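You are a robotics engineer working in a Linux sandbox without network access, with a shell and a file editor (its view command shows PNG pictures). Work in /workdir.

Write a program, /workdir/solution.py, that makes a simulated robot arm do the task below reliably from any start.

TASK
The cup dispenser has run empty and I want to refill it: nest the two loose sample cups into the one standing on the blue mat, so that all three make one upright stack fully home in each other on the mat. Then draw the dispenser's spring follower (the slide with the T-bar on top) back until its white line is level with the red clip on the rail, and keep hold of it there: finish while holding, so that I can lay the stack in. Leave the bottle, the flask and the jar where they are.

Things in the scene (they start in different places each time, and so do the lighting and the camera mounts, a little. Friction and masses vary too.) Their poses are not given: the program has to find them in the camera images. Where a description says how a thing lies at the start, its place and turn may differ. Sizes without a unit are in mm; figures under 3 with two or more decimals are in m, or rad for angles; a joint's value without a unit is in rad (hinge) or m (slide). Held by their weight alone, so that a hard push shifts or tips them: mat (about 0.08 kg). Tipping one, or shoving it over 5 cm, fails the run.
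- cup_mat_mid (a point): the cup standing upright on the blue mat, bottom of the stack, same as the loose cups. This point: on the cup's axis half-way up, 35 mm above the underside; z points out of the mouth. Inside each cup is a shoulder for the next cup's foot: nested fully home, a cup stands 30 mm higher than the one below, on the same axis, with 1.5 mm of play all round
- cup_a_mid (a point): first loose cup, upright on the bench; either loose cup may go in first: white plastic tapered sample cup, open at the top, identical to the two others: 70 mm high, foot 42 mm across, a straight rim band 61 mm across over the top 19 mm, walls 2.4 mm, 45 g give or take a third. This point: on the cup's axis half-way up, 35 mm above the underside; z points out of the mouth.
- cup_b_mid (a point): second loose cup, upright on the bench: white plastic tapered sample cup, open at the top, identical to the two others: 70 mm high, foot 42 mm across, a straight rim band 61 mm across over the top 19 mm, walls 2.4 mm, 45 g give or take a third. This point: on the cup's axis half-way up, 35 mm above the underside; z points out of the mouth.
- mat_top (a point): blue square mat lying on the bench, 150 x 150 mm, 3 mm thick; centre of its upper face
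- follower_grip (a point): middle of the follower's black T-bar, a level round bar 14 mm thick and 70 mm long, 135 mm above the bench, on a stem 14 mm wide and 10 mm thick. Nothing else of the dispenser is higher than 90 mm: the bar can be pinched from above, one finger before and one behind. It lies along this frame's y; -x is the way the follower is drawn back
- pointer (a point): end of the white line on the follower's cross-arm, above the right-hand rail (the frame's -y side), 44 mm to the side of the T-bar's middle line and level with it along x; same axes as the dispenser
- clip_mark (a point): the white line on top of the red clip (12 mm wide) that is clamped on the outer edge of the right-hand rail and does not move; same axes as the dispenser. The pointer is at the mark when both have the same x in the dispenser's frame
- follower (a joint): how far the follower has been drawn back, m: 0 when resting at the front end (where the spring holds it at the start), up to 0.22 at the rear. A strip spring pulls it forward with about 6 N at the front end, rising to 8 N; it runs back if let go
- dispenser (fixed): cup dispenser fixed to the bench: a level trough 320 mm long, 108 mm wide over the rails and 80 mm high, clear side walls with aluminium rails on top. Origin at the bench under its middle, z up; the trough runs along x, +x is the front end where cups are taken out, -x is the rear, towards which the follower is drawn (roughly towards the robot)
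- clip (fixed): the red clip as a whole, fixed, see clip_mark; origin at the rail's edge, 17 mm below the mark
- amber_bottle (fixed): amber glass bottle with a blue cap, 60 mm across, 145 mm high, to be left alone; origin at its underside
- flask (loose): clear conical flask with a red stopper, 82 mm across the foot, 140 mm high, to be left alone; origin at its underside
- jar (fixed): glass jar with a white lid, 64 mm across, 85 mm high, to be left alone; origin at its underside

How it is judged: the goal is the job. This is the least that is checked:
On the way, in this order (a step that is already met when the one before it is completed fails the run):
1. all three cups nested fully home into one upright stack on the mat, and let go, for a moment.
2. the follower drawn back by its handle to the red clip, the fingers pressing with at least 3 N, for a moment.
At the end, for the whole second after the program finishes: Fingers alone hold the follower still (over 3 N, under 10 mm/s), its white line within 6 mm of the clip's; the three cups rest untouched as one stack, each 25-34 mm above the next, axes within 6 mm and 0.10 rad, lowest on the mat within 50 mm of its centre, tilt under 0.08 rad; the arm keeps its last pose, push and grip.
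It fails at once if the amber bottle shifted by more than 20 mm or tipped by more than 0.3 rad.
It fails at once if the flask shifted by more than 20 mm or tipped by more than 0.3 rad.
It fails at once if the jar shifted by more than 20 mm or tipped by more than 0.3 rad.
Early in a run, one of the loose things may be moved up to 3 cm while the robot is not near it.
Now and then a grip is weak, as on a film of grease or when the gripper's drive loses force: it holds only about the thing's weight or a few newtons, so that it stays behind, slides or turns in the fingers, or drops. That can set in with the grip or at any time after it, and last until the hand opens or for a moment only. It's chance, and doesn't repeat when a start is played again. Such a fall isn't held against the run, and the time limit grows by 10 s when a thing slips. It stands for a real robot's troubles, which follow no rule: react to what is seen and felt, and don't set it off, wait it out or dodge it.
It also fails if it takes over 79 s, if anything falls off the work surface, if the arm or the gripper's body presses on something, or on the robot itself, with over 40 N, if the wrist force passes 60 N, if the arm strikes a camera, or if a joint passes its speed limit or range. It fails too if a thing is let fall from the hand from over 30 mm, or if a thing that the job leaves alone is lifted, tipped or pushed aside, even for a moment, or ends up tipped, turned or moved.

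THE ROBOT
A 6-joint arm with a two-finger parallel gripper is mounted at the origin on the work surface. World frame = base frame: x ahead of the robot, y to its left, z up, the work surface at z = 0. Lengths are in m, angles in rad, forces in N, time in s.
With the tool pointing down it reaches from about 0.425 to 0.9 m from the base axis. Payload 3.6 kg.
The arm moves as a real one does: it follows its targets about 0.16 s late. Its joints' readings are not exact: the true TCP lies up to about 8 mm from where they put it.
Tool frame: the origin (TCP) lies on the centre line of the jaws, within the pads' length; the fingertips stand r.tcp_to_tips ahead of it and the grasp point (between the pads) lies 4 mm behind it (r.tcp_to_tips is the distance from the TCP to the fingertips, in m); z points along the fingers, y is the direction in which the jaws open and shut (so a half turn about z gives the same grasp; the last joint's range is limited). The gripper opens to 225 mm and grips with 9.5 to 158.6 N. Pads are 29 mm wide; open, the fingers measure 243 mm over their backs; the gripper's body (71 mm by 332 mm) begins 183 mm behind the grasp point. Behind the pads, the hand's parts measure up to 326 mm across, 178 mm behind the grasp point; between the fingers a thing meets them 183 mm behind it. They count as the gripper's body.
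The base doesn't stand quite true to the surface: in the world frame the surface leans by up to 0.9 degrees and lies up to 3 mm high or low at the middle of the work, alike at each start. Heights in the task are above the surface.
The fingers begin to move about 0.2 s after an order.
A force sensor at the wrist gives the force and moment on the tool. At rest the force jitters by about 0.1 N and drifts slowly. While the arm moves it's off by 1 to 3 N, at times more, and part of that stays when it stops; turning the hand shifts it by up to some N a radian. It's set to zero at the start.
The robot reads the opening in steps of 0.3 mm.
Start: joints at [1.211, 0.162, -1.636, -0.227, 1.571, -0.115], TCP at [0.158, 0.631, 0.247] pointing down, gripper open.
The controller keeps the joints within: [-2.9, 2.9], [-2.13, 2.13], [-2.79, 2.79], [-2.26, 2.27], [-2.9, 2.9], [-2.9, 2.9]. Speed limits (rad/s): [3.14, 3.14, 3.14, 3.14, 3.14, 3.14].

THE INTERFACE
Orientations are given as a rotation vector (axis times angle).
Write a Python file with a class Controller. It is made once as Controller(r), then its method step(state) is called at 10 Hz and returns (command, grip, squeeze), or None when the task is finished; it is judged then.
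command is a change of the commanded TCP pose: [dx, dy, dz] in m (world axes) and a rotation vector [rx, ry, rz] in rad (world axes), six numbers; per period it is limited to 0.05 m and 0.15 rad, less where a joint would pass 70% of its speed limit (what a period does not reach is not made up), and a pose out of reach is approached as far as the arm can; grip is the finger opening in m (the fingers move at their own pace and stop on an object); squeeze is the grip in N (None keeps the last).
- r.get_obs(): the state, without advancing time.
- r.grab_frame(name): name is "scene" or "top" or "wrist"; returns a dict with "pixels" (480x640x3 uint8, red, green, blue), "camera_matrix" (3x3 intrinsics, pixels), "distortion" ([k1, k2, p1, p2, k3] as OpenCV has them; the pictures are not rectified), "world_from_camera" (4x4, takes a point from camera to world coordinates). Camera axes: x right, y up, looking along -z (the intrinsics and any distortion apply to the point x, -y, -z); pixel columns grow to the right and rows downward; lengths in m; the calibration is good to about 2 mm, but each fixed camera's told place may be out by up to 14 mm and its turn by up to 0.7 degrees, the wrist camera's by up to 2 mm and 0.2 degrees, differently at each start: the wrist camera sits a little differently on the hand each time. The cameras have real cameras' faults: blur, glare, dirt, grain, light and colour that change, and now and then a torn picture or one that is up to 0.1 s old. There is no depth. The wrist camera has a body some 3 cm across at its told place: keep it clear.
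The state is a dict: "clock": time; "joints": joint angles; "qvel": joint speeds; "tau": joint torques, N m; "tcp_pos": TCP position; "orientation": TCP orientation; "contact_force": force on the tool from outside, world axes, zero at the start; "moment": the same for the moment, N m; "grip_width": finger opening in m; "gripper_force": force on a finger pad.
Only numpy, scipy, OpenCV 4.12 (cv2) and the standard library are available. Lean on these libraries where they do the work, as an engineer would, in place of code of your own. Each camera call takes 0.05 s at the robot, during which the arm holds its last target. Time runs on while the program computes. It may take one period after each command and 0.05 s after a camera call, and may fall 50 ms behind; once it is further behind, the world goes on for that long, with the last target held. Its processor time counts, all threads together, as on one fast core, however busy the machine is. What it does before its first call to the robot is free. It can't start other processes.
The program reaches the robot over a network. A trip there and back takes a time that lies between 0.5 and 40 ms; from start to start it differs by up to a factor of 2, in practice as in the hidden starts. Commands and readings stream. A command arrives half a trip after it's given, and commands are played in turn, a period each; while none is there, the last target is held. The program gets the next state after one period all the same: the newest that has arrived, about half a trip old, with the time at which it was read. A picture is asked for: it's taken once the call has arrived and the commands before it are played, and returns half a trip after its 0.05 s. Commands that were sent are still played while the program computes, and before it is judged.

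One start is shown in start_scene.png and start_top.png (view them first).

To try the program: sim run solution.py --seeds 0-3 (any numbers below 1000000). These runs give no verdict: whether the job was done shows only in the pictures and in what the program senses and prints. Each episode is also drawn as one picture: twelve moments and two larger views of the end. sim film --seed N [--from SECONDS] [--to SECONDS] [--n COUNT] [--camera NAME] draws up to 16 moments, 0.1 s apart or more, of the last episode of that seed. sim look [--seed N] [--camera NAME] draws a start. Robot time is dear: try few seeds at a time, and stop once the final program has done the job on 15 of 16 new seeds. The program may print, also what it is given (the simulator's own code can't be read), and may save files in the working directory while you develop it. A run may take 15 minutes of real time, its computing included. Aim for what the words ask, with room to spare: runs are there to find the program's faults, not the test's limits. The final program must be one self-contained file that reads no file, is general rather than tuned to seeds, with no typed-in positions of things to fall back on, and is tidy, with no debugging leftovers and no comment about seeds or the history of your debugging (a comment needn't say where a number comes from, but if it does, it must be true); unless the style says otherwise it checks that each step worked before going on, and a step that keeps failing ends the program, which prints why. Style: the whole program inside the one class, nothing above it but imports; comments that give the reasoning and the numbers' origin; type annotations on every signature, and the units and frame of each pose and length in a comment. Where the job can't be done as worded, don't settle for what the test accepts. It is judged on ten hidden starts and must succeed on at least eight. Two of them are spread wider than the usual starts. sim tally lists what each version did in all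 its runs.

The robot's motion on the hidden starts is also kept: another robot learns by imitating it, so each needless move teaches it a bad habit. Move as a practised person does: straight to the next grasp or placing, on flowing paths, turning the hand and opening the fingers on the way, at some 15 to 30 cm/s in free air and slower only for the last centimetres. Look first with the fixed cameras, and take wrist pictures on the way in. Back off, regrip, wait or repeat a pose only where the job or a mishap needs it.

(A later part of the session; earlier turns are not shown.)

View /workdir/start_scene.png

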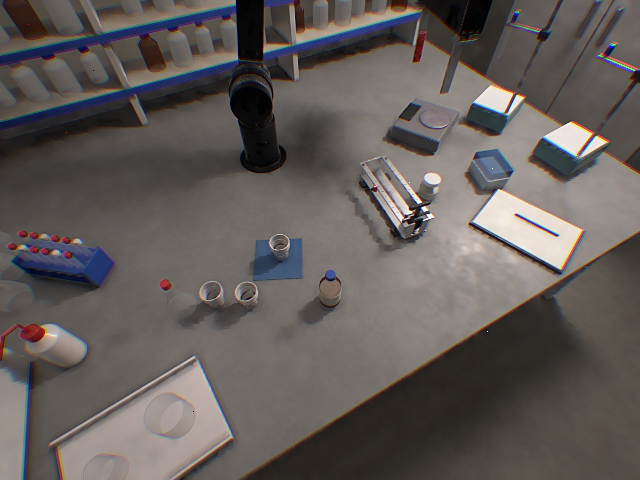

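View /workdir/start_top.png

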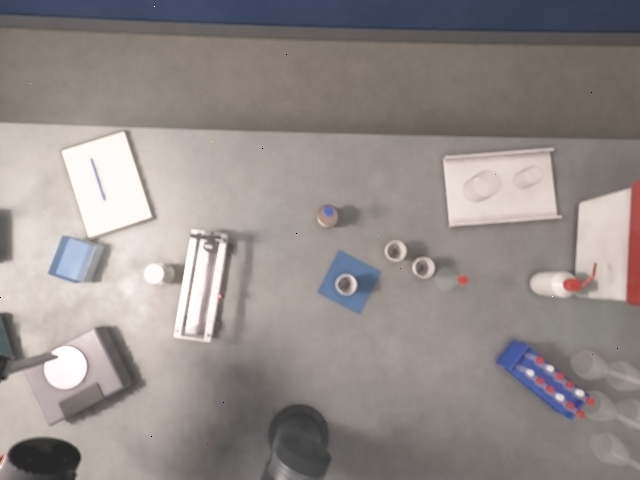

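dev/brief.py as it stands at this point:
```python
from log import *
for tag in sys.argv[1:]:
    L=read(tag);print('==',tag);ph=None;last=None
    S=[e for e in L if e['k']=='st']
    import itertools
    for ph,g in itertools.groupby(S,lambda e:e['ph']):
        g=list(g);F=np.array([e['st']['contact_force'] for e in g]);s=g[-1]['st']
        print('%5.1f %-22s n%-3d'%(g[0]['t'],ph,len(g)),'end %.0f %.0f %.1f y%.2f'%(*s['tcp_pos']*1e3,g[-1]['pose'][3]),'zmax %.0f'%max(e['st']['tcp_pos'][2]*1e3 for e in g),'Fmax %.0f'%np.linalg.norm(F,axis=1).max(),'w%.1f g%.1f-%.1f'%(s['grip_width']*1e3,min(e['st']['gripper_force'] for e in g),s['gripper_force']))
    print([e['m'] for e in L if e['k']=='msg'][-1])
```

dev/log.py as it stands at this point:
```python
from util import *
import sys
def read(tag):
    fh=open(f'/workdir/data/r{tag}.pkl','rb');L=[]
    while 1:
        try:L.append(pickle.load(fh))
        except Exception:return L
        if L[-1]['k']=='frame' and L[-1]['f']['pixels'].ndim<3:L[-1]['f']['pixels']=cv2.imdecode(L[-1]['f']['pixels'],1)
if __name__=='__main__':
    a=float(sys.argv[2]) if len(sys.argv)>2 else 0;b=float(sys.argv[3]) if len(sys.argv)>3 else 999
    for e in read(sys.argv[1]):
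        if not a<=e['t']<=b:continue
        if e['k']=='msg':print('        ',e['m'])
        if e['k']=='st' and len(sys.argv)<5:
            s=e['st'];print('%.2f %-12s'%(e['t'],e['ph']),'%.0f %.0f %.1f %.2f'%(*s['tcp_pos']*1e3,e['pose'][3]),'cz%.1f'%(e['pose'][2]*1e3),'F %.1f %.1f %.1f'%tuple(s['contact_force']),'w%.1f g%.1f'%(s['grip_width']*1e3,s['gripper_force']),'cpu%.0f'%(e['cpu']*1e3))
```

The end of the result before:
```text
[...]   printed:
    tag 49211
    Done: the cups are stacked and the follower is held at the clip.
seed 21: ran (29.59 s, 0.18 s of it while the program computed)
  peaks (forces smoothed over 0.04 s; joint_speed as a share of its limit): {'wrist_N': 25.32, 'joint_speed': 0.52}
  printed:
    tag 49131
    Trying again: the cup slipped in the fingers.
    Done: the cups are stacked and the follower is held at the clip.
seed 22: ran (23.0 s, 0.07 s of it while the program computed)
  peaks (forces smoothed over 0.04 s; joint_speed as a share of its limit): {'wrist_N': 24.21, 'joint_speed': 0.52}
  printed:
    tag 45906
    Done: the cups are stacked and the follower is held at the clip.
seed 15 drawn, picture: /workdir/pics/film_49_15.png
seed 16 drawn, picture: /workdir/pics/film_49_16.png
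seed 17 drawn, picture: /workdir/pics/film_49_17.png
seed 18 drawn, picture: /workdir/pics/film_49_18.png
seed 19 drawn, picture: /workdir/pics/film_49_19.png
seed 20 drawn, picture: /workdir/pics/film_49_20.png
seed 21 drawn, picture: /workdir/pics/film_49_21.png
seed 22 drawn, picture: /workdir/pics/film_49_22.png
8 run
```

```bash
cd /workdir; python3 dev/brief.py 48259 49131 | cut -c1-120; for t in 48259 49131; do python3 dev/log.py $t | grep -B5 -A4 'recover_cup/open' | cut -c1-120| head -75; done
cat > dev/ends.py <<'E'
import sys,cv2,numpy as np
l=[]
for f in sys.argv[1:]:
    im=cv2.imread(f)[675:];a=cv2.resize(im[120:270,255:405],None,fx=2,fy=2,interpolation=cv2.INTER_CUBIC);b=im[100:400,740:1090]
    o=np.hstack([a,b]).copy();cv2.putText(o,f.split('_')[-1],(5,20),0,.7,(0,255,0),2);l.append(o)
while len(l)%3:l.append(0*l[0])
cv2.imwrite('/workdir/pics/o.png',np.vstack([np.hstack(l[k:k+3]) for k in range(0,len(l),3)]))
E
python3 dev/ends.py pics/film_41_14.png pics/film_49_*.png
```

View /workdir/pics/o.png

```text
== 48259
  0.0 pick/travel            n38  end 620 -231 117.1 y0.50 zmax 246 Fmax 3 w86.1 g0.0-0.0
  4.4 pick/lower             n5   end 646 -274 95.6 y0.50 zmax 115 Fmax 2 w86.1 g0.0-0.0
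  4.9 pick/close             n7   end 648 -275 58.7 y0.50 zmax 89 Fmax 4 w65.8 g0.0-0.0
  5.6 nest/travel            n2   end 648 -275 58.7 y0.50 zmax 59 Fmax 2 w60.1 g11.0-11.0
  5.9 recover_cup/open       n4   end 644 -273 66.4 y0.50 zmax 66 Fmax 3 w66.6 g0.0-0.0
  6.3 recover_cup/move       n4   end 646 -274 77.6 y0.50 zmax 78 Fmax 2 w86.1 g0.0-0.0
  6.7 recover_cup/search/settle n5   end 647 -273 119.5 y0.50 zmax 120 Fmax 2 w86.1 g0.0-0.0
  7.2 pick/travel            n13  end 425 -218 111.3 y-0.29 zmax 123 Fmax 6 w86.1 g0.0-0.0
  8.6 pick/lower             n5   end 396 -218 97.8 y-0.29 zmax 110 Fmax 2 w86.1 g0.0-0.0
  9.2 pick/close             n7   end 394 -218 56.1 y-0.29 zmax 88 Fmax 1 w65.8 g0.0-0.0
  9.9 nest/travel            n13  end 527 -93 156.2 y-0.29 zmax 156 Fmax 9 w61.2 g11.0-11.0
 11.5 nest/lower             n14  end 566 -57 92.2 y-0.29 zmax 158 Fmax 4 w61.2 g11.0-11.0
 13.0 nest/open              n4   end 566 -57 89.4 y-0.29 zmax 90 Fmax 14 w68.6 g0.0-0.0
 13.4 pick/travel            n13  end 630 -228 123.3 y0.45 zmax 140 Fmax 3 w86.1 g0.0-0.0
 14.9 pick/lower             n5   end 645 -271 100.5 y0.45 zmax 121 Fmax 2 w86.1 g0.0-0.0
 15.5 pick/close             n7   end 643 -272 59.1 y0.45 zmax 92 Fmax 2 w65.8 g0.0-0.0
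 16.2 nest/travel            n2   end 643 -272 59.0 y0.45 zmax 59 Fmax 1 w59.8 g11.0-11.0
 16.4 recover_cup/open       n4   end 640 -270 67.3 y0.45 zmax 67 Fmax 3 w66.6 g0.0-0.0
 16.9 recover_cup/move       n4   end 642 -269 78.4 y0.45 zmax 78 Fmax 2 w86.1 g0.0-0.0
 17.2 recover_cup/search/settle n5   end 642 -269 120.3 y0.45 zmax 120 Fmax 2 w86.1 g0.0-0.0
 17.8 pick/travel            n2   end 642 -269 120.4 y0.45 zmax 120 Fmax 1 w86.1 g0.0-0.0
 18.1 pick/lower             n5   end 640 -268 98.2 y0.45 zmax 120 Fmax 2 w86.1 g0.0-0.0
 18.6 pick/close             n7   end 639 -267 57.9 y0.45 zmax 87 Fmax 1 w65.8 g0.0-0.0
 19.3 nest/travel            n2   end 639 -267 57.9 y0.45 zmax 58 Fmax 1 w59.5 g11.0-11.0
 19.5 recover_cup/open       n4   end 636 -265 65.8 y0.45 zmax 66 Fmax 3 w66.6 g0.0-0.0
 19.9 recover_cup/move       n4   end 637 -266 77.3 y0.45 zmax 77 Fmax 2 w86.1 g0.0-0.0
 20.3 recover_cup/search/settle n5   end 638 -266 119.2 y0.45 zmax 119 Fmax 2 w86.1 g0.0-0.0
 20.8 pick/travel            n3   end 638 -266 119.3 y0.45 zmax 119 Fmax 1 w86.1 g0.0-0.0
 21.3 pick/lower             n5   end 635 -264 97.1 y0.46 zmax 119 Fmax 1 w86.1 g0.0-0.0
 21.8 pick/close             n7   end 635 -264 57.8 y0.46 zmax 87 Fmax 1 w65.8 g0.0-0.0
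 22.5 nest/travel            n13  end 581 -94 186.0 y0.46 zmax 186 Fmax 4 w59.5 g11.0-11.0
 24.1 nest/lower             n13  end 568 -56 120.7 y0.46 zmax 186 Fmax 2 w59.5 g11.0-11.0
 25.4 nest/open              n4   end 568 -56 117.6 y0.46 zmax 119 Fmax 15 w66.6 g0.0-0.0
 25.9 take_bar/travel        n23  end 659 121 181.5 y-1.82 zmax 181 Fmax 2 w46.0 g0.0-0.0
 28.4 take_bar/lower         n5   end 660 144 167.4 y-1.81 zmax 182 Fmax 3 w46.0 g0.0-0.0
 29.0 take_bar/close         n7   end 658 144 124.0 y-1.81 zmax 156 Fmax 1 w26.0 g0.0-0.0
 29.7 draw                   n19  end 523 177 122.2 y-1.81 zmax 124 Fmax 25 w13.7 g13.9-17.0
 31.7                        n1   end 523 177 122.3 y-1.81 zmax 122 Fmax 15 w13.7 g17.0-17.0
disp True namespace(clip=array([0.50826346, 0.11759748]), yaw=-0.24263487076759338, sightings=3, reach=np.float64(0.1415
== 49131
  0.0 pick/travel            n38  end 557 -254 161.0 y-0.34 zmax 246 Fmax 4 w86.1 g0.0-0.0
  4.5 pick/lower             n5   end 563 -263 98.4 y-0.34 zmax 152 Fmax 5 w86.1 g0.0-0.0
  5.0 pick/close             n7   end 562 -263 57.4 y-0.34 zmax 88 Fmax 1 w65.8 g0.0-0.0
  5.7 nest/travel            n2   end 562 -263 57.3 y-0.34 zmax 57 Fmax 2 w61.8 g11.0-11.0
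  6.0 recover_cup/open       n4   end 560 -262 66.4 y-0.34 zmax 66 Fmax 2 w66.9 g0.0-0.0
  6.4 recover_cup/move       n4   end 561 -262 76.9 y-0.34 zmax 77 Fmax 2 w86.1 g0.0-0.0
  6.8 recover_cup/search/settle n5   end 562 -262 118.6 y-0.34 zmax 119 Fmax 2 w86.1 g0.0-0.0
  7.3 pick/travel            n2   end 561 -262 118.8 y-0.34 zmax 119 Fmax 0 w86.1 g0.0-0.0
  7.6 pick/lower             n5   end 563 -262 95.2 y-0.34 zmax 120 Fmax 3 w86.1 g0.0-0.0
  8.2 pick/close             n7   end 562 -262 55.3 y-0.34 zmax 84 Fmax 1 w65.8 g0.0-0.0
  8.9 nest/travel            n22  end 440 -69 165.9 y-0.34 zmax 221 Fmax 7 w59.5 g11.0-11.0
 11.6 nest/lower             n14  end 419 -37 86.9 y-0.34 zmax 162 Fmax 2 w59.5 g11.0-11.0
 13.0 nest/open              n4   end 418 -37 83.0 y-0.34 zmax 85 Fmax 24 w66.6 g0.0-0.0
 13.4 pick/travel            n21  end 637 -337 153.4 y0.81 zmax 184 Fmax 4 w86.1 g0.0-0.0
 15.8 pick/lower             n5   end 637 -340 100.2 y0.81 zmax 147 Fmax 3 w86.1 g0.0-0.0
 16.4 pick/close             n7   end 636 -340 59.9 y0.81 zmax 89 Fmax 1 w65.8 g0.0-0.0
 17.1 nest/travel            n25  end 448 -75 193.2 y0.81 zmax 231 Fmax 11 w61.5 g11.0-11.0
 20.1 nest/lower             n12  end 420 -34 119.4 y0.81 zmax 189 Fmax 2 w61.5 g11.0-11.0
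 21.4 nest/open              n4   end 417 -33 114.8 y0.81 zmax 118 Fmax 24 w68.9 g0.0-0.0
 21.8 take_bar/travel        n28  end 649 227 178.9 y-1.81 zmax 181 Fmax 3 w46.0 g0.0-0.0
 24.9 take_bar/lower         n5   end 639 232 165.4 y-1.81 zmax 177 Fmax 2 w46.0 g0.0-0.0
 25.5 take_bar/close         n7   end 638 231 123.5 y-1.81 zmax 158 Fmax 2 w26.0 g0.0-0.0
 26.2 draw                   n19  end 493 267 121.6 y-1.81 zmax 123 Fmax 26 w13.7 g13.9-17.0
 28.2                        n1   end 493 267 121.6 y-1.81 zmax 122 Fmax 13 w13.7 g17.0-17.0
disp True namespace(clip=array([0.47817755, 0.20819278]), yaw=-0.24182290649414062, sightings=4, reach=np.float64(0.1525
5.42 pick/close   648 -275 58.9 0.50 cz57.8 F 0.4 0.2 -0.2 w78.6 g0.0 cpu0
5.53 pick/close   648 -275 58.7 0.50 cz57.8 F 0.6 0.0 -0.1 w65.8 g0.0 cpu0
5.62 nest/travel  648 -275 58.7 0.50 cz60.8 F 0.1 0.1 1.1 w60.1 g11.0 cpu1
         rim [-0.4 -0.  12.1] -> [-0.2 -0.3 13.3]
5.72 nest/travel  648 -275 58.7 0.50 cz69.4 F 0.0 0.1 1.7 w60.1 g11.0 cpu14
5.89 recover_cup/open 647 -275 58.5 0.50 cz69.4 F 2.3 -1.1 1.3 w59.5 g1.4 cpu0
5.99 recover_cup/open 644 -273 59.9 0.50 cz69.4 F -0.4 0.6 -0.1 w59.5 g1.3 cpu0
6.09 recover_cup/open 643 -273 63.5 0.50 cz69.4 F -0.5 0.6 0.1 w59.5 g1.3 cpu0
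6.19 recover_cup/open 644 -273 66.4 0.50 cz69.4 F -0.0 -0.1 0.7 w66.6 g0.0 cpu0
6.29 recover_cup/move 645 -274 68.0 0.50 cz72.4 F -0.1 0.1 0.3 w79.5 g0.0 cpu0
6.39 recover_cup/move 645 -274 69.0 0.50 cz81.4 F 0.1 0.3 -0.4 w85.2 g0.0 cpu0
6.49 recover_cup/move 645 -274 71.2 0.50 cz95.8 F 0.4 0.1 -1.0 w85.8 g0.0 cpu0
6.59 recover_cup/move 646 -274 77.6 0.50 cz109.4 F 0.5 -0.1 -1.8 w86.1 g0.0 cpu0
--
15.98 pick/close   643 -272 59.2 0.45 cz58.2 F 0.7 0.2 -0.0 w78.6 g0.0 cpu0
16.08 pick/close   643 -272 59.1 0.45 cz58.2 F 0.6 0.1 0.2 w65.8 g0.0 cpu0
16.18 nest/travel  643 -272 59.1 0.45 cz61.2 F 0.5 0.2 0.8 w59.8 g11.0 cpu0
         rim [-0.3 -0.1 12.1] -> [ 0.2 -0.4 12.7]
16.28 nest/travel  643 -272 59.0 0.45 cz70.2 F 0.3 0.2 1.2 w59.8 g11.0 cpu12
16.45 recover_cup/open 643 -272 58.8 0.45 cz70.2 F 2.7 -0.8 1.0 w59.5 g4.6 cpu0
16.55 recover_cup/open 639 -270 60.4 0.45 cz70.2 F 0.2 0.1 -0.4 w59.5 g4.5 cpu0
16.65 recover_cup/open 639 -269 64.3 0.45 cz70.2 F 0.0 0.1 0.3 w59.5 g4.5 cpu0
16.75 recover_cup/open 640 -270 67.3 0.45 cz70.2 F 0.1 -0.5 0.6 w66.6 g0.0 cpu0
16.85 recover_cup/move 641 -270 68.9 0.45 cz73.2 F 0.1 -0.3 0.5 w79.5 g0.0 cpu0
16.95 recover_cup/move 641 -270 69.8 0.45 cz82.2 F 0.3 0.1 -0.3 w85.2 g0.0 cpu0
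17.05 recover_cup/move 641 -270 72.0 0.45 cz96.5 F 0.3 0.3 -1.2 w85.8 g0.0 cpu0
17.15 recover_cup/move 642 -269 78.4 0.45 cz110.2 F 0.3 0.7 -2.1 w86.1 g0.0 cpu0
--
19.04 pick/close   639 -267 58.6 0.45 cz57.1 F 0.6 0.4 -0.5 w86.1 g0.0 cpu0
19.14 pick/close   639 -267 58.0 0.45 cz57.1 F 0.6 0.4 0.0 w78.6 g0.0 cpu0
19.24 pick/close   639 -267 57.9 0.45 cz57.1 F 0.5 0.6 0.2 w65.8 g0.0 cpu0
19.34 nest/travel  639 -267 57.9 0.45 cz60.1 F 0.1 0.4 0.8 w59.5 g11.0 cpu1
19.44 nest/travel  639 -267 57.9 0.45 cz69.1 F 0.1 0.3 1.0 w59.5 g11.0 cpu0
19.54 recover_cup/open 639 -267 57.8 0.45 cz69.1 F 1.7 -0.5 1.7 w59.5 g1.4 cpu0
19.64 recover_cup/open 636 -265 59.1 0.45 cz69.1 F -0.1 -0.1 -0.0 w59.5 g0.7 cpu0
19.74 recover_cup/open 635 -265 62.7 0.45 cz69.1 F 0.2 -0.0 0.5 w59.5 g0.7 cpu0
19.84 recover_cup/open 636 -265 65.8 0.45 cz69.1 F 0.0 -0.1 1.0 w66.6 g0.0 cpu0
19.94 recover_cup/move 637 -266 67.5 0.45 cz72.1 F 0.1 0.1 0.8 w79.5 g0.0 cpu0
20.04 recover_cup/move 637 -266 68.5 0.45 cz81.1 F 0.3 0.2 -0.2 w85.2 g0.0 cpu0
20.14 recover_cup/move 637 -266 70.9 0.45 cz95.5 F 0.4 0.2 -1.0 w85.8 g0.0 cpu0
20.24 recover_cup/move 637 -266 77.3 0.45 cz109.1 F 0.1 0.0 -1.7 w86.1 g0.0 cpu0
5.64 pick/close   562 -263 57.4 -0.34 cz56.5 F 0.2 0.3 0.3 w65.8 g0.0 cpu0
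5.74 nest/travel  562 -263 57.4 -0.34 cz59.5 F -0.1 0.0 1.4 w61.8 g11.0 cpu0
         rim [-0.2 -0.  12.2] -> [ 0.2 -0.4 11.3]
         rim [ 635.6 -341.5   71.7] -> [ 635.6 -341.5   71.2]
5.84 nest/travel  562 -263 57.3 -0.34 cz68.5 F -0.0 -0.4 1.5 w61.8 g11.0 cpu21
6.00 recover_cup/open 561 -262 56.9 -0.34 cz68.5 F 0.3 -0.8 -0.8 w59.5 g0.8 cpu0
6.10 recover_cup/open 558 -260 58.5 -0.34 cz68.5 F -1.3 0.9 -0.8 w59.5 g0.7 cpu0
6.20 recover_cup/open 559 -261 63.7 -0.34 cz68.5 F -0.3 0.1 1.1 w59.5 g0.7 cpu0
6.30 recover_cup/open 560 -262 66.4 -0.34 cz68.5 F -0.4 -0.4 0.4 w66.9 g0.0 cpu0
6.40 recover_cup/move 561 -262 67.6 -0.34 cz71.5 F -0.3 -0.4 0.2 w79.5 g0.0 cpu0
6.50 recover_cup/move 561 -262 68.3 -0.34 cz80.5 F 0.0 -0.2 -0.2 w85.2 g0.0 cpu0
6.60 recover_cup/move 561 -262 70.5 -0.34 cz94.9 F 0.2 0.2 -1.1 w85.8 g0.0 cpu1
6.70 recover_cup/move 561 -262 76.9 -0.34 cz108.5 F -0.0 -0.6 -1.4 w86.1 g0.0 cpu0
```

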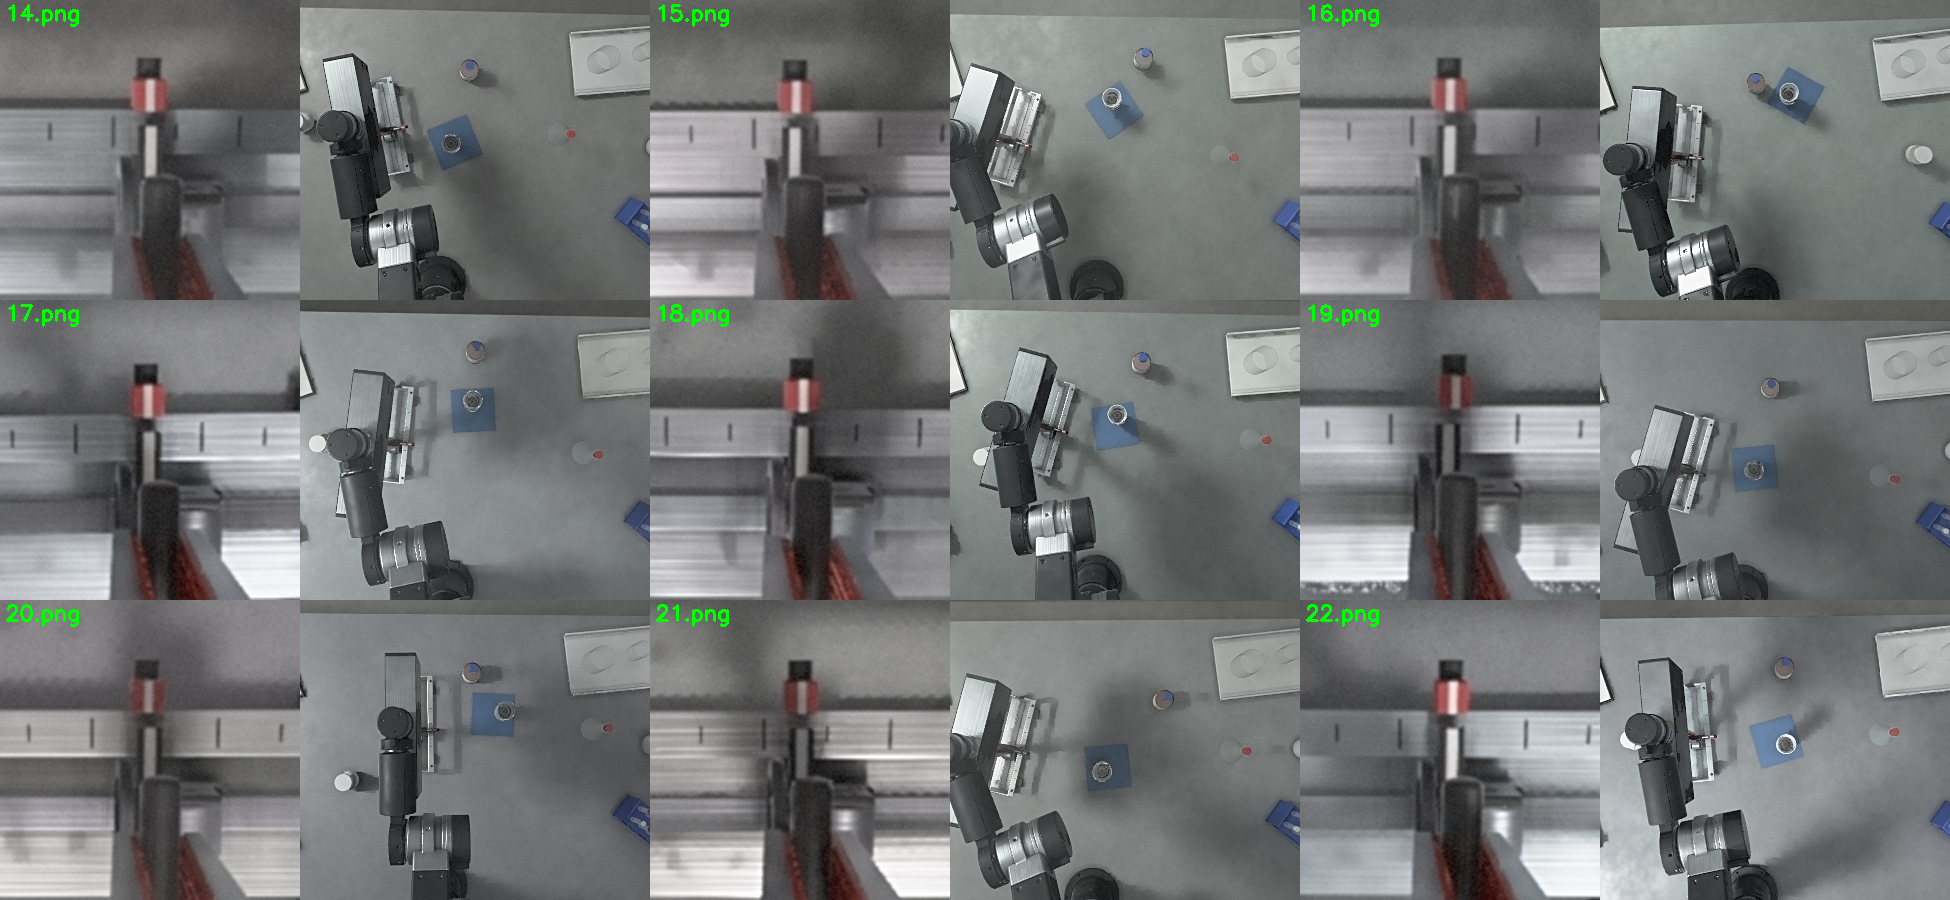

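```bash
cd /workdir && wc -l solution.py && sed -n 1,420p solution.py
```

```bash
cd /workdir && sed -n 420,780p solution.py
```

```bash
cd /workdir && sed -n 780,1200p solution.py
```

```text
1086 solution.py
from types import SimpleNamespace as Record
from typing import Any, Callable, Generator, Optional

import cv2
import numpy as np
from scipy import linalg, ndimage, optimize
from scipy.spatial import ConvexHull
from scipy.spatial.transform import Rotation


class Controller:
    """Nests two cups into a third, then draws the dispenser's follower to its clip and holds it.

    Units are m, rad, N and s. Points are in the world frame unless a comment says "tool frame".
    A pose is [x, y, z, yaw, pitch] of the TCP in the world frame: yaw is the heading of the tool's
    x axis (the wrist camera's side), pitch a lean about the jaw axis, 0 with the fingers down.
    The job is one generator that yields a command per period.
    """

    Steps = Generator[np.ndarray, None, Any]

    # Sizes and heights above the bench from the task's description, m.
    CUP_HEIGHT = 0.070
    RIM_RADIUS = 0.0305
    CUP_WALL = 0.0024
    FOOT_RADIUS = 0.021
    BAND_HEIGHT = 0.019
    NEST_RISE = 0.030
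    MAT_THICKNESS = 0.003
    RAIL_HEIGHT = 0.080
    BAR_HEIGHT = 0.135
    BAR_THICKNESS = 0.014
    # A fallen cup rests on its foot and on its band's lower edge, so its mouth points up by
    # atan(9.5 / 51) rad and the middle of its band is this high, m.
    LYING_TILT = 0.184
    LYING_HEIGHT = 0.0316
    # Things to be left alone, as upright cylinders (radius, top); the flask is a cone with a thin neck.
    SHAPES = {"bottle": [(0.030, 0.145)], "jar": [(0.032, 0.085)], "flask": [(0.041, 0.060), (0.026, 0.140)]}
    # Measured in wrist pictures, m: height of the two white lines, and the distance of the clip's
    # line from the trough's middle.
    LINE_HEIGHT = 0.088
    CLIP_SIDE = 0.060
    FINGER_THICKNESS = 0.013
    RIM_SEEN = 0.0301  # a faceted rim's fitted radius, m, in wrist pictures from a known distance

    # Fingertips go this far below a cup's rim, m: the pads cover the whole band and still stop
    # 9 mm above the rim of the cup below.
    CUP_BITE = 0.021
    BAR_BITE = 0.018  # fingertips below the bar's middle, m; 27 mm above the rest of the dispenser
    CUP_OPENING = 0.086  # m, 12 mm to spare on each side
    FALLEN_OPENING = 0.074  # m; narrower, as a cup may roll up to other things
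    BAR_OPENING = 0.046  # m, 16 mm to spare on each side
    CUP_SQUEEZE = 11.0  # N
    BAR_SQUEEZE = 17.0  # N; well over the spring's 8 N, so both pads stay pressed on the bar
    CLEARANCE = 0.025  # m kept between the hand or its load and anything it passes

    PERIOD = 0.1  # s
    FAST, NEAR, CREEP = 0.29, 0.11, 0.02  # m/s: free air, last centimetres, feeling for contact
    # Yaw and pitch, rad/s: together under the limit of 0.15 rad a period. Pitching swings the whole wrist.
    TURN_RATES = np.array([1.35, 0.55])
    BLEND = np.array([1.0, 2.0, 2.0, 1.0]) / 6  # moving average that rounds corners, starts and stops
    NEAREST = 0.43  # m from the base axis; the arm reaches in to about 0.425
    TRIES = 4
    UP = np.array([0.0, 0.0, 1.0])

    # The fixed cameras are searched over the arm's reach ahead of it: middle and half sizes, m.
    BENCH_MIDDLE = np.array([0.56, 0.0])
    BENCH_HALF = np.array([0.36, 0.66])
    COARSE = 0.002  # m per cell of a fixed camera's plan view

    def __init__(self, r: Any) -> None:
        cv2.setNumThreads(1)
        self.r = r
        self.state: dict = {}
        self.opening = self.CUP_OPENING
        self.squeeze = self.CUP_SQUEEZE
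        self.way: list[Record] = []  # waypoints still ahead: pose and speed
        self.ticks = 0
        self.held: Optional[np.ndarray] = None  # centre of the held cup's rim, tool frame
        self.jaw_middles = [0.0]  # tool y, m, at which the wrist camera saw cups that the jaws had centred
        self.job = self._job()

    def step(self, state: dict) -> Optional[tuple[np.ndarray, float, float]]:
        self.state = state
        try:
            return next(self.job), self.opening, self.squeeze
        except StopIteration:
            print("Done: the cups are stacked and the follower is held at the clip.")
        except RuntimeError as reason:
            print(f"Stopped: {reason}.")
        return None

    # ------------------------------------------------------------------ the job

    def _job(self) -> Steps:
        self._adopt_arm_pose()
        # With the arm at rest, picture and state agree on where the tool is.
        camera = self.r.grab_frame("wrist")["world_from_camera"]
        self.tool_from_camera = np.linalg.inv(self._tool_frame()) @ camera
        if not any(self._survey() for _ in range(self.TRIES)):
            raise RuntimeError("the fixed cameras do not show three cups, the mat and the dispenser")

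        mishaps = 0
        while self.loose:
            cup = min(self.loose, key=lambda other: np.linalg.norm(other.pos - self.stack.pos))
            trouble = (yield from self._pick(cup)) or (yield from self._nest())
            self.loose = [other for other in self.loose if other is not cup]
            if trouble:
                mishaps += 1
                if mishaps > self.TRIES:
                    raise RuntimeError(f"the cups cannot be stacked: {trouble}")
                print(f"Trying again: {trouble}.")
                yield from self._recover_cup()

        for _ in range(self.TRIES):
            trouble = (yield from self._take_bar()) or (yield from self._draw())
            if not trouble:
                return
            print(f"Trying again: {trouble}.")
            yield from self._let_bar_go()
        raise RuntimeError(f"the follower cannot be held at the clip: {trouble}")

    def _pick(self, cup: Record) -> Steps:
        """Grips a standing cup by its rim band. Returns what went wrong, or None."""
        self.opening, self.squeeze = self.CUP_OPENING, self.CUP_SQUEEZE
        yaw = self._free_yaw(cup, self.pose[3])

        def tips_at(over_rim: float) -> np.ndarray:
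            return np.r_[cup.pos + [0, 0, over_rim + self.r.tcp_to_tips], yaw, 0.0]

        def look() -> None:
            nonlocal yaw
            self._look_at_cups(cup)
            if self._room(cup, np.array([yaw]))[0] < 0.012:  # something has been moved
                yaw = self._free_yaw(cup, yaw)

        cup.sightings = 0
        if not (yield from self._travel(lambda: tips_at(0.03), look, lambda: cup.sightings >= 2)):
            return "the cup is not where it was seen"
        if (yield from self._lower(tips_at(-self.CUP_BITE), self.NEAR, 10.0)):
            return "the fingers met something beside the cup"
        if not (yield from self._close(2 * self.RIM_RADIUS)):
            return "the fingers have no firm hold of the cup"
        self.loose = [other for other in self.loose if other is not cup]
        self.held = self._rotation(self.pose).inv().apply(cup.pos - self.state["tcp_pos"])
        self.held[1] = self._camera_bias()
        return None

    def _nest(self) -> Steps:
        """Carries the held cup into the stack and lets go. Returns what went wrong, or None."""
        stack, yaw = self.stack, self._free_yaw(self.stack, self.pose[3])
        gripped_at = self.state["tcp_pos"][2]

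        def rim_at(over_stack: float, back: float = 0.0) -> np.ndarray:
            # Stack and held cup are measured by the same camera, so its mounting error cancels.
            offset = self._rotation(np.r_[0, 0, 0, yaw, 0]).apply(self.held + [back, 0, 0])
            return np.r_[stack.pos + [0, 0, over_stack] - offset, yaw, 0.0]

        def above() -> np.ndarray:
            # Straight above it the held cup hides the stack: stay 7 cm short until it has been seen.
            return rim_at(self.CUP_HEIGHT + self.CLEARANCE, 0.07 if stack.sightings == 0 else 0.0)

        def slipping() -> bool:
            # A weak grip is renewed while the cup is still at the bench; once it is up, the stack is
            # the nearest place to put it down.
            weak = not self._firm(2 * self.RIM_RADIUS)
            return self._cup_gone() or (weak and self.state["tcp_pos"][2] < gripped_at + 0.015)

        if not (yield from self._travel(above, lambda: self._look_at_cups(stack), lambda: stack.sightings > 0, slipping)):
            if slipping():
                return "the cup slipped in the fingers"
            raise RuntimeError("the wrist camera does not find the cup on the mat")
        # The creep runs from 6 mm above to 8 mm below where home should be, in case the heights are out.
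        felt = ((yield from self._lower(rim_at(self.NEST_RISE + 0.006), self.NEAR, 8.0))
                or (yield from self._lower(rim_at(self.NEST_RISE - 0.008), self.CREEP, 3.5)))
        if self._cup_gone():
            return "the cup slipped out of the fingers"
        home = stack.pos + [0, 0, self.NEST_RISE]
        reached = self.state["tcp_pos"][2] - self.held[2]
        seated = felt and abs(reached - home[2]) < 0.007 and self._firm(2 * self.RIM_RADIUS)
        if seated:
            home[2] = reached
        yield from self._open(self.CUP_OPENING, 2 * self.RIM_RADIUS)
        self.held = None

        # A cup that has caught on the step inside the one below stands 2 cm too high.
        self.way = [Record(pose=self.lead + [0, 0, self.CLEARANCE, 0, 0], speed=self.NEAR)]
        for _ in range(8):
            rim = self._fit_rim(self._wrist_picture(), home, 0.015)
            if rim is not None and abs(rim[2] - home[2]) < 0.01:
                self._grow_stack(np.r_[rim[:2], home[2]], 0.001 if seated else 0.004)
                return None
            if rim is None and seated:  # the fingers' shadow can hide the rim; the touch was at the right depth
                self._grow_stack(home, 0.001)
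                return None
            yield self._tick()
        return "the cup is not home in the stack"

    def _grow_stack(self, rim: np.ndarray, height_error: float) -> None:
        """Notes one more cup in the stack, with its rim's centre at `rim`, good to `height_error` m in z."""
        self.stack = self._cup(rim, height_error)
        self.stack.sightings = 1
        self.stacked += 1

    def _cup_gone(self) -> bool:
        return self.held is not None and self.state["grip_width"] < 2 * self.RIM_RADIUS - 0.008

    def _recover_cup(self) -> Steps:
        """After a mishap, finds the cup in the stack or makes it one of the loose, standing cups again."""
        place = self.state["tcp_pos"][:2]
        self._halt(self.pose)
        for _ in range(self.TRIES):
            # Fingers that have shut on nothing may be inside the cup, so they rise before they open.
            if self.state["grip_width"] > 2 * self.RIM_RADIUS - 0.008:
                yield from self._open(self.CUP_OPENING, 2 * self.RIM_RADIUS)
            self.held = None
            yield from self._move(self.lead + [0, 0, 0.05, 0, 0], 0.18)
            self.opening = self.CUP_OPENING
            yield from self._move(np.r_[self.lead[:4], 0.0], self.NEAR)
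            fallen = yield from self._search(place)
            if fallen is None:
                return
            print("The cup has fallen over: standing it up.")
            yield from self._stand_up(fallen)
            yield from self._settle()
            if np.linalg.norm(self.state["tcp_pos"] - self.pose[:3]) > 0.005:
                self._adopt_arm_pose()
            place = self.state["tcp_pos"][:2]
        raise RuntimeError("a fallen cup cannot be stood up")

    def _search(self, place: np.ndarray) -> Steps:
        """Looks for a lost cup around `place` (x, y). Returns its x, y and heading if it lies on its side, else None."""
        # First from where the hand is, then from higher up and set back, to have the place mid-picture.
        ahead = self._axes(self.pose[3])[0]
        for height in (None, 0.21, 0.32):
            if height:
                self.way = self._route(np.r_[self._within_reach(place - 0.06 * ahead), height, self.pose[3], 0.0])
            yield from self._settle()
            for _ in range(2):
                picture = self._wrist_picture()
                if self._note_standing_cup(picture, place):
                    return None
                fallen = self._fit_fallen_cup(picture, place, 0.24) if height else None
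                if fallen is not None:
                    return fallen
                yield self._tick()
        raise RuntimeError("a cup is lost")

    def _stand_up(self, fallen: np.ndarray) -> Steps:
        """Takes a fallen cup (x, y of its band's middle, heading of its mouth) and sets it on its foot, still gripped."""
        bench, seen = self._bench_height(), 0
        grasp, _ = self._plan_righting(fallen)

        def look() -> None:
            nonlocal fallen, seen
            if not self.way:
                picture = self._wrist_picture()
                self._mask_known_things(picture)
                found = self._fit_fallen_cup(picture, fallen[:2], 0.06)
                if found is not None:  # it may still be rolling
                    seen, fallen = seen + 1 if np.linalg.norm(found[:2] - fallen[:2]) < 0.003 else 0, found

        if not (yield from self._travel(lambda: np.r_[fallen[:2], bench + 0.14, grasp[3], 0.0], look, lambda: seen >= 2)):
            return
        grasp, release = self._plan_righting(fallen)
        self.opening = self.FALLEN_OPENING
        yield from self._move(np.r_[grasp[:2], bench + 0.12, grasp[3:]], self.NEAR)
        if (yield from self._lower(grasp, self.NEAR, 10.0)) or not (yield from self._close(2 * self.RIM_RADIUS)):
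            return
        # The cup reaches no farther from the TCP, whichever way it is turned, than if it hung by its rim.
        self.held = np.zeros(3)
        yield from self._move(np.r_[grasp[:2], bench + 0.1, grasp[3:]], 0.18)
        yield from self._move(np.r_[grasp[:2], bench + 0.18, grasp[3], 0.0], 0.18)
        self.way = self._route(np.r_[release[:2], bench + 0.18, release[3], 0.0])
        self.way.append(Record(pose=release + [0, 0, 0.06, 0, 0], speed=self.NEAR))
        while self.way and not self._cup_gone():
            yield self._tick()
        if self._cup_gone():
            self._halt(self.pose)
        elif not (yield from self._lower(release + [0, 0, 0.008, 0, 0], self.NEAR, 8.0)):
            yield from self._lower(release - [0, 0, 0.012, 0, 0], self.CREEP, 3.5)

    def _plan_righting(self, fallen: np.ndarray) -> tuple[np.ndarray, np.ndarray]:
        """Poses to grasp a fallen cup by its band and to release it where a cup stood at the start.

        The hand leans over the mouth for the grasp and the other way for the release. The cup is put
        down 0.17 rad short of upright, far from the 0.57 rad (foot radius over half its height) that tips it.
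        """
        swing, bench = np.pi / 2 - self.LYING_TILT - 0.17, self._bench_height()
        height = bench + (self.CUP_HEIGHT - self.BAND_HEIGHT / 2) * np.cos(0.17) + self.FOOT_RADIUS * np.sin(0.17)
        spot = max(self.cup_spots, key=lambda place: np.linalg.norm(self._obstacles()[:, :2] - place, axis=1).min())
        azimuth = np.arctan2(fallen[1], fallen[0])
        plans = []
        for side in (1, -1):  # the camera on the mouth's side or on the foot's
            yaw = azimuth + (fallen[2] + (side < 0) * np.pi - azimuth + np.pi) % (2 * np.pi) - np.pi
            for lean in (0.6, 0.45, 0.3, 0.15):
                grasp = np.r_[fallen[:2], bench + self.LYING_HEIGHT, yaw, side * lean]
                room = self._slack(grasp)
                for turn in np.arange(-3.0, 3.1, 0.5):
                    release = np.r_[spot, height, yaw + turn, side * (lean - swing)]
                    slacks = np.array([room, self._slack(release)])
                    merit = np.minimum(slacks, 0.03).sum() - 0.002 * (abs(turn) + abs(yaw - self.pose[3]))
                    plans.append((slacks.min(), merit if slacks.min() > 0 else -1.0, grasp, release))
        slack, _, grasp, release = max(plans, key=lambda plan: plan[1])
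        if slack < 0:
            raise RuntimeError("a cup has fallen where the hand cannot get at it")
        return grasp, release

    def _slack(self, pose: np.ndarray) -> float:
        """How far, in m, a leaning pose is from the nearest obstacle or limit of the arm."""
        rotation = self._rotation(pose)
        body = [[x, y, z] for x in (-0.036, 0.036) for y in np.linspace(-0.166, 0.166, 11) for z in (-0.178, -0.22, -0.27)]
        fingers = [[0.0, y, z] for y in np.array([-1, 1]) * (self.FALLEN_OPENING / 2 + 0.01) for z in np.linspace(0.0, -0.16, 7)]
        camera = self.tool_from_camera[:3, 3] + [0.015, 0.0, 0.015]
        points, things = pose[:3] + rotation.apply([*body, *fingers, camera]), self._obstacles()
        beside = np.linalg.norm(points[:, None, :2] - things[:, :2], axis=-1) - things[:, 2]
        gap = np.maximum(beside, points[:, None, 2] - things[:, 3]).min()
        # Arm lengths fitted to logged joint angles and TCP positions, m: shoulder height 0.28, upper arm
        # 0.429, forearm 0.345, then 0.241 square to the fingers and 0.075 aside to the wrist, 0.38 to the TCP.
        down = rotation.apply([0, 0, 1])
        wrist = pose[:3] - 0.38 * down
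        radius = np.linalg.norm(wrist[:2])
        if radius < 0.28:  # the hand would be at the base
            return radius - 0.28
        base = np.arctan2(wrist[1], wrist[0]) - np.arcsin(0.075 / radius)
        outward = self._axes(base)[0]
        link = np.arctan2(-down[2], down[:2] @ outward)  # this and the forearm's angle are from the vertical
        out, up = np.array([wrist[:2] @ outward, wrist[2] - 0.28]) - 0.241 * np.array([np.sin(link), np.cos(link)])
        stretch = np.hypot(out, up)
        forearm = np.arctan2(out, up) + np.arccos(np.clip((0.345 ** 2 + stretch ** 2 - 0.429 ** 2) / (0.69 * stretch), -1, 1))
        # Joints 4 and 6 stay well short of their ranges of 2.26 and 2.9 rad; 1 rad to spare counts as 0.1 m.
        spare = min(2.0 - abs(link - forearm), 2.5 - abs(pose[3] - base))
        return float(min(gap, stretch - 0.2, 0.72 - stretch, 0.1 * spare))

    def _take_bar(self) -> Steps:
        """Pinches the T-bar, with the camera over the clip's rail. Returns what went wrong, or None."""
        unit = self.dispenser

        def tips_at(over_bar: float) -> np.ndarray:
            # Aiming 2 mm to the rear makes a small error draw on the spring, not push on the stop.
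            place = self._on_trough(unit.reach - 0.002 + self._camera_bias(), 0.0)
            height = self._bench_height() + self.BAR_HEIGHT + over_bar + self.r.tcp_to_tips
            return np.r_[place, height, unit.yaw - np.pi / 2, 0.0]

        def look() -> None:
            to_go = tips_at(0.0) - self.lead
            if np.linalg.norm(to_go[:2]) < 0.2 and self.lead[2] > self.stack.pos[2] + self.CLEARANCE:
                self.opening, self.squeeze = self.BAR_OPENING, self.BAR_SQUEEZE
                if np.linalg.norm(to_go[:2]) < 0.13 and abs(to_go[3]) < 0.6:  # or else the hand hides the rail
                    self._look_at_dispenser()

        unit.sightings = 0
        if not (yield from self._travel(lambda: tips_at(0.035), look, lambda: unit.sightings >= 2)):
            return "the wrist camera does not find the pointer and the clip"
        self.bar_at_rest = tips_at(-self.BAR_BITE)
        if (yield from self._lower(self.bar_at_rest, self.NEAR, 10.0)):
            return "the fingers met something beside the bar"
        if not (yield from self._close(self.BAR_THICKNESS)):
            return "the fingers have no firm hold of the bar"
        return None

    def _draw(self) -> Steps:
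        """Draws the follower back until the two lines are level. Returns what went wrong, or None."""
        unit = self.dispenser
        idle = self.free_force
        along = np.r_[self._axes(unit.yaw)[0], 0.0]
        stroke = (self.lead[:2] - unit.clip) @ along[:2] - self._camera_bias()
        # A gentle start and end: the joints stick for a moment when they set off, and the bar cannot give.
        self.way = [Record(pose=self.lead - np.r_[drawn * along, 0, 0], speed=speed)
                    for drawn, speed in ((0.012, 0.05), (stroke - 0.015, 0.16), (stroke, 0.06))]
        level = regrips = still = 0
        aimed = False
        for _ in range(100):
            if self.way:
                # The rails guide the follower: give way slowly to a load across them, beyond the sensor's 3 N.
                load = self.state["contact_force"] - idle
                load -= along * (load @ along)
                self._shift(np.r_[2e-5 * (load - np.clip(load, -3.0, 3.0)), 0, 0])
            yield self._tick()
            still = still + 1 if self._at_rest() else 0
            to_go = (self.state["tcp_pos"][:2] - unit.clip) @ along[:2]
            if not self._firm(self.BAR_THICKNESS):
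                # The front finger still hooks the bar, so the grip can be renewed on the spot.
                print("The grip on the bar has weakened: gripping again.")
                way, self.way, level, regrips = self.way, [], 0, regrips + 1
                yield from self._open(self.state["grip_width"] + 0.014, self.state["grip_width"])
                if regrips > self.TRIES or not (yield from self._close(self.BAR_THICKNESS)):
                    return "the bar slipped out of the fingers"
                self.way = way
            elif self.way and not aimed and to_go < 0.06:
                # One picture of both lines on the way sets where to stop.
                aimed = True
                if self._look_at_dispenser(to_go):
                    self.way[-1].pose[:3] += along * ((unit.tcp - self.way[-1].pose[:3]) @ along - unit.gap)
            elif still >= 2 and self._look_at_dispenser(0.0):
                # Half the 6 mm allowed; the joints' friction swallows a correction much under that.
                level = level + 1 if abs(unit.gap) <= 0.003 else 0
                if level == 2:
                    return None
                if level == 0:
                    self.way = [Record(pose=self.lead - np.r_[unit.gap * along, 0, 0], speed=0.05)]
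                    yield from self._settle()
                    still = -2
        return "the two white lines cannot be brought level"

    def _let_bar_go(self) -> Steps:
        """Takes a bar that is still between the fingers back to its rest, opens, and rises clear."""
        self._halt(self.pose)
        low = self.pose[2] < self._bench_height() + self.BAR_HEIGHT
        if low and self.state["grip_width"] > self.BAR_THICKNESS - 0.004:
            yield from self._move(np.r_[self.bar_at_rest[:2], self.pose[2:]], self.NEAR)
            yield from self._settle()
            yield from self._open(self.BAR_OPENING, self.BAR_THICKNESS)
        yield from self._move(self.lead + [0, 0, 0.05, 0, 0], self.NEAR)

    # ------------------------------------------------------------------ gripper

    def _firm(self, width: float) -> bool:
        """Whether the fingers press with at least half the set force on something `width` m thick."""
        return abs(self.state["grip_width"] - width) < 0.004 and self.state["gripper_force"] > self.squeeze / 2
```

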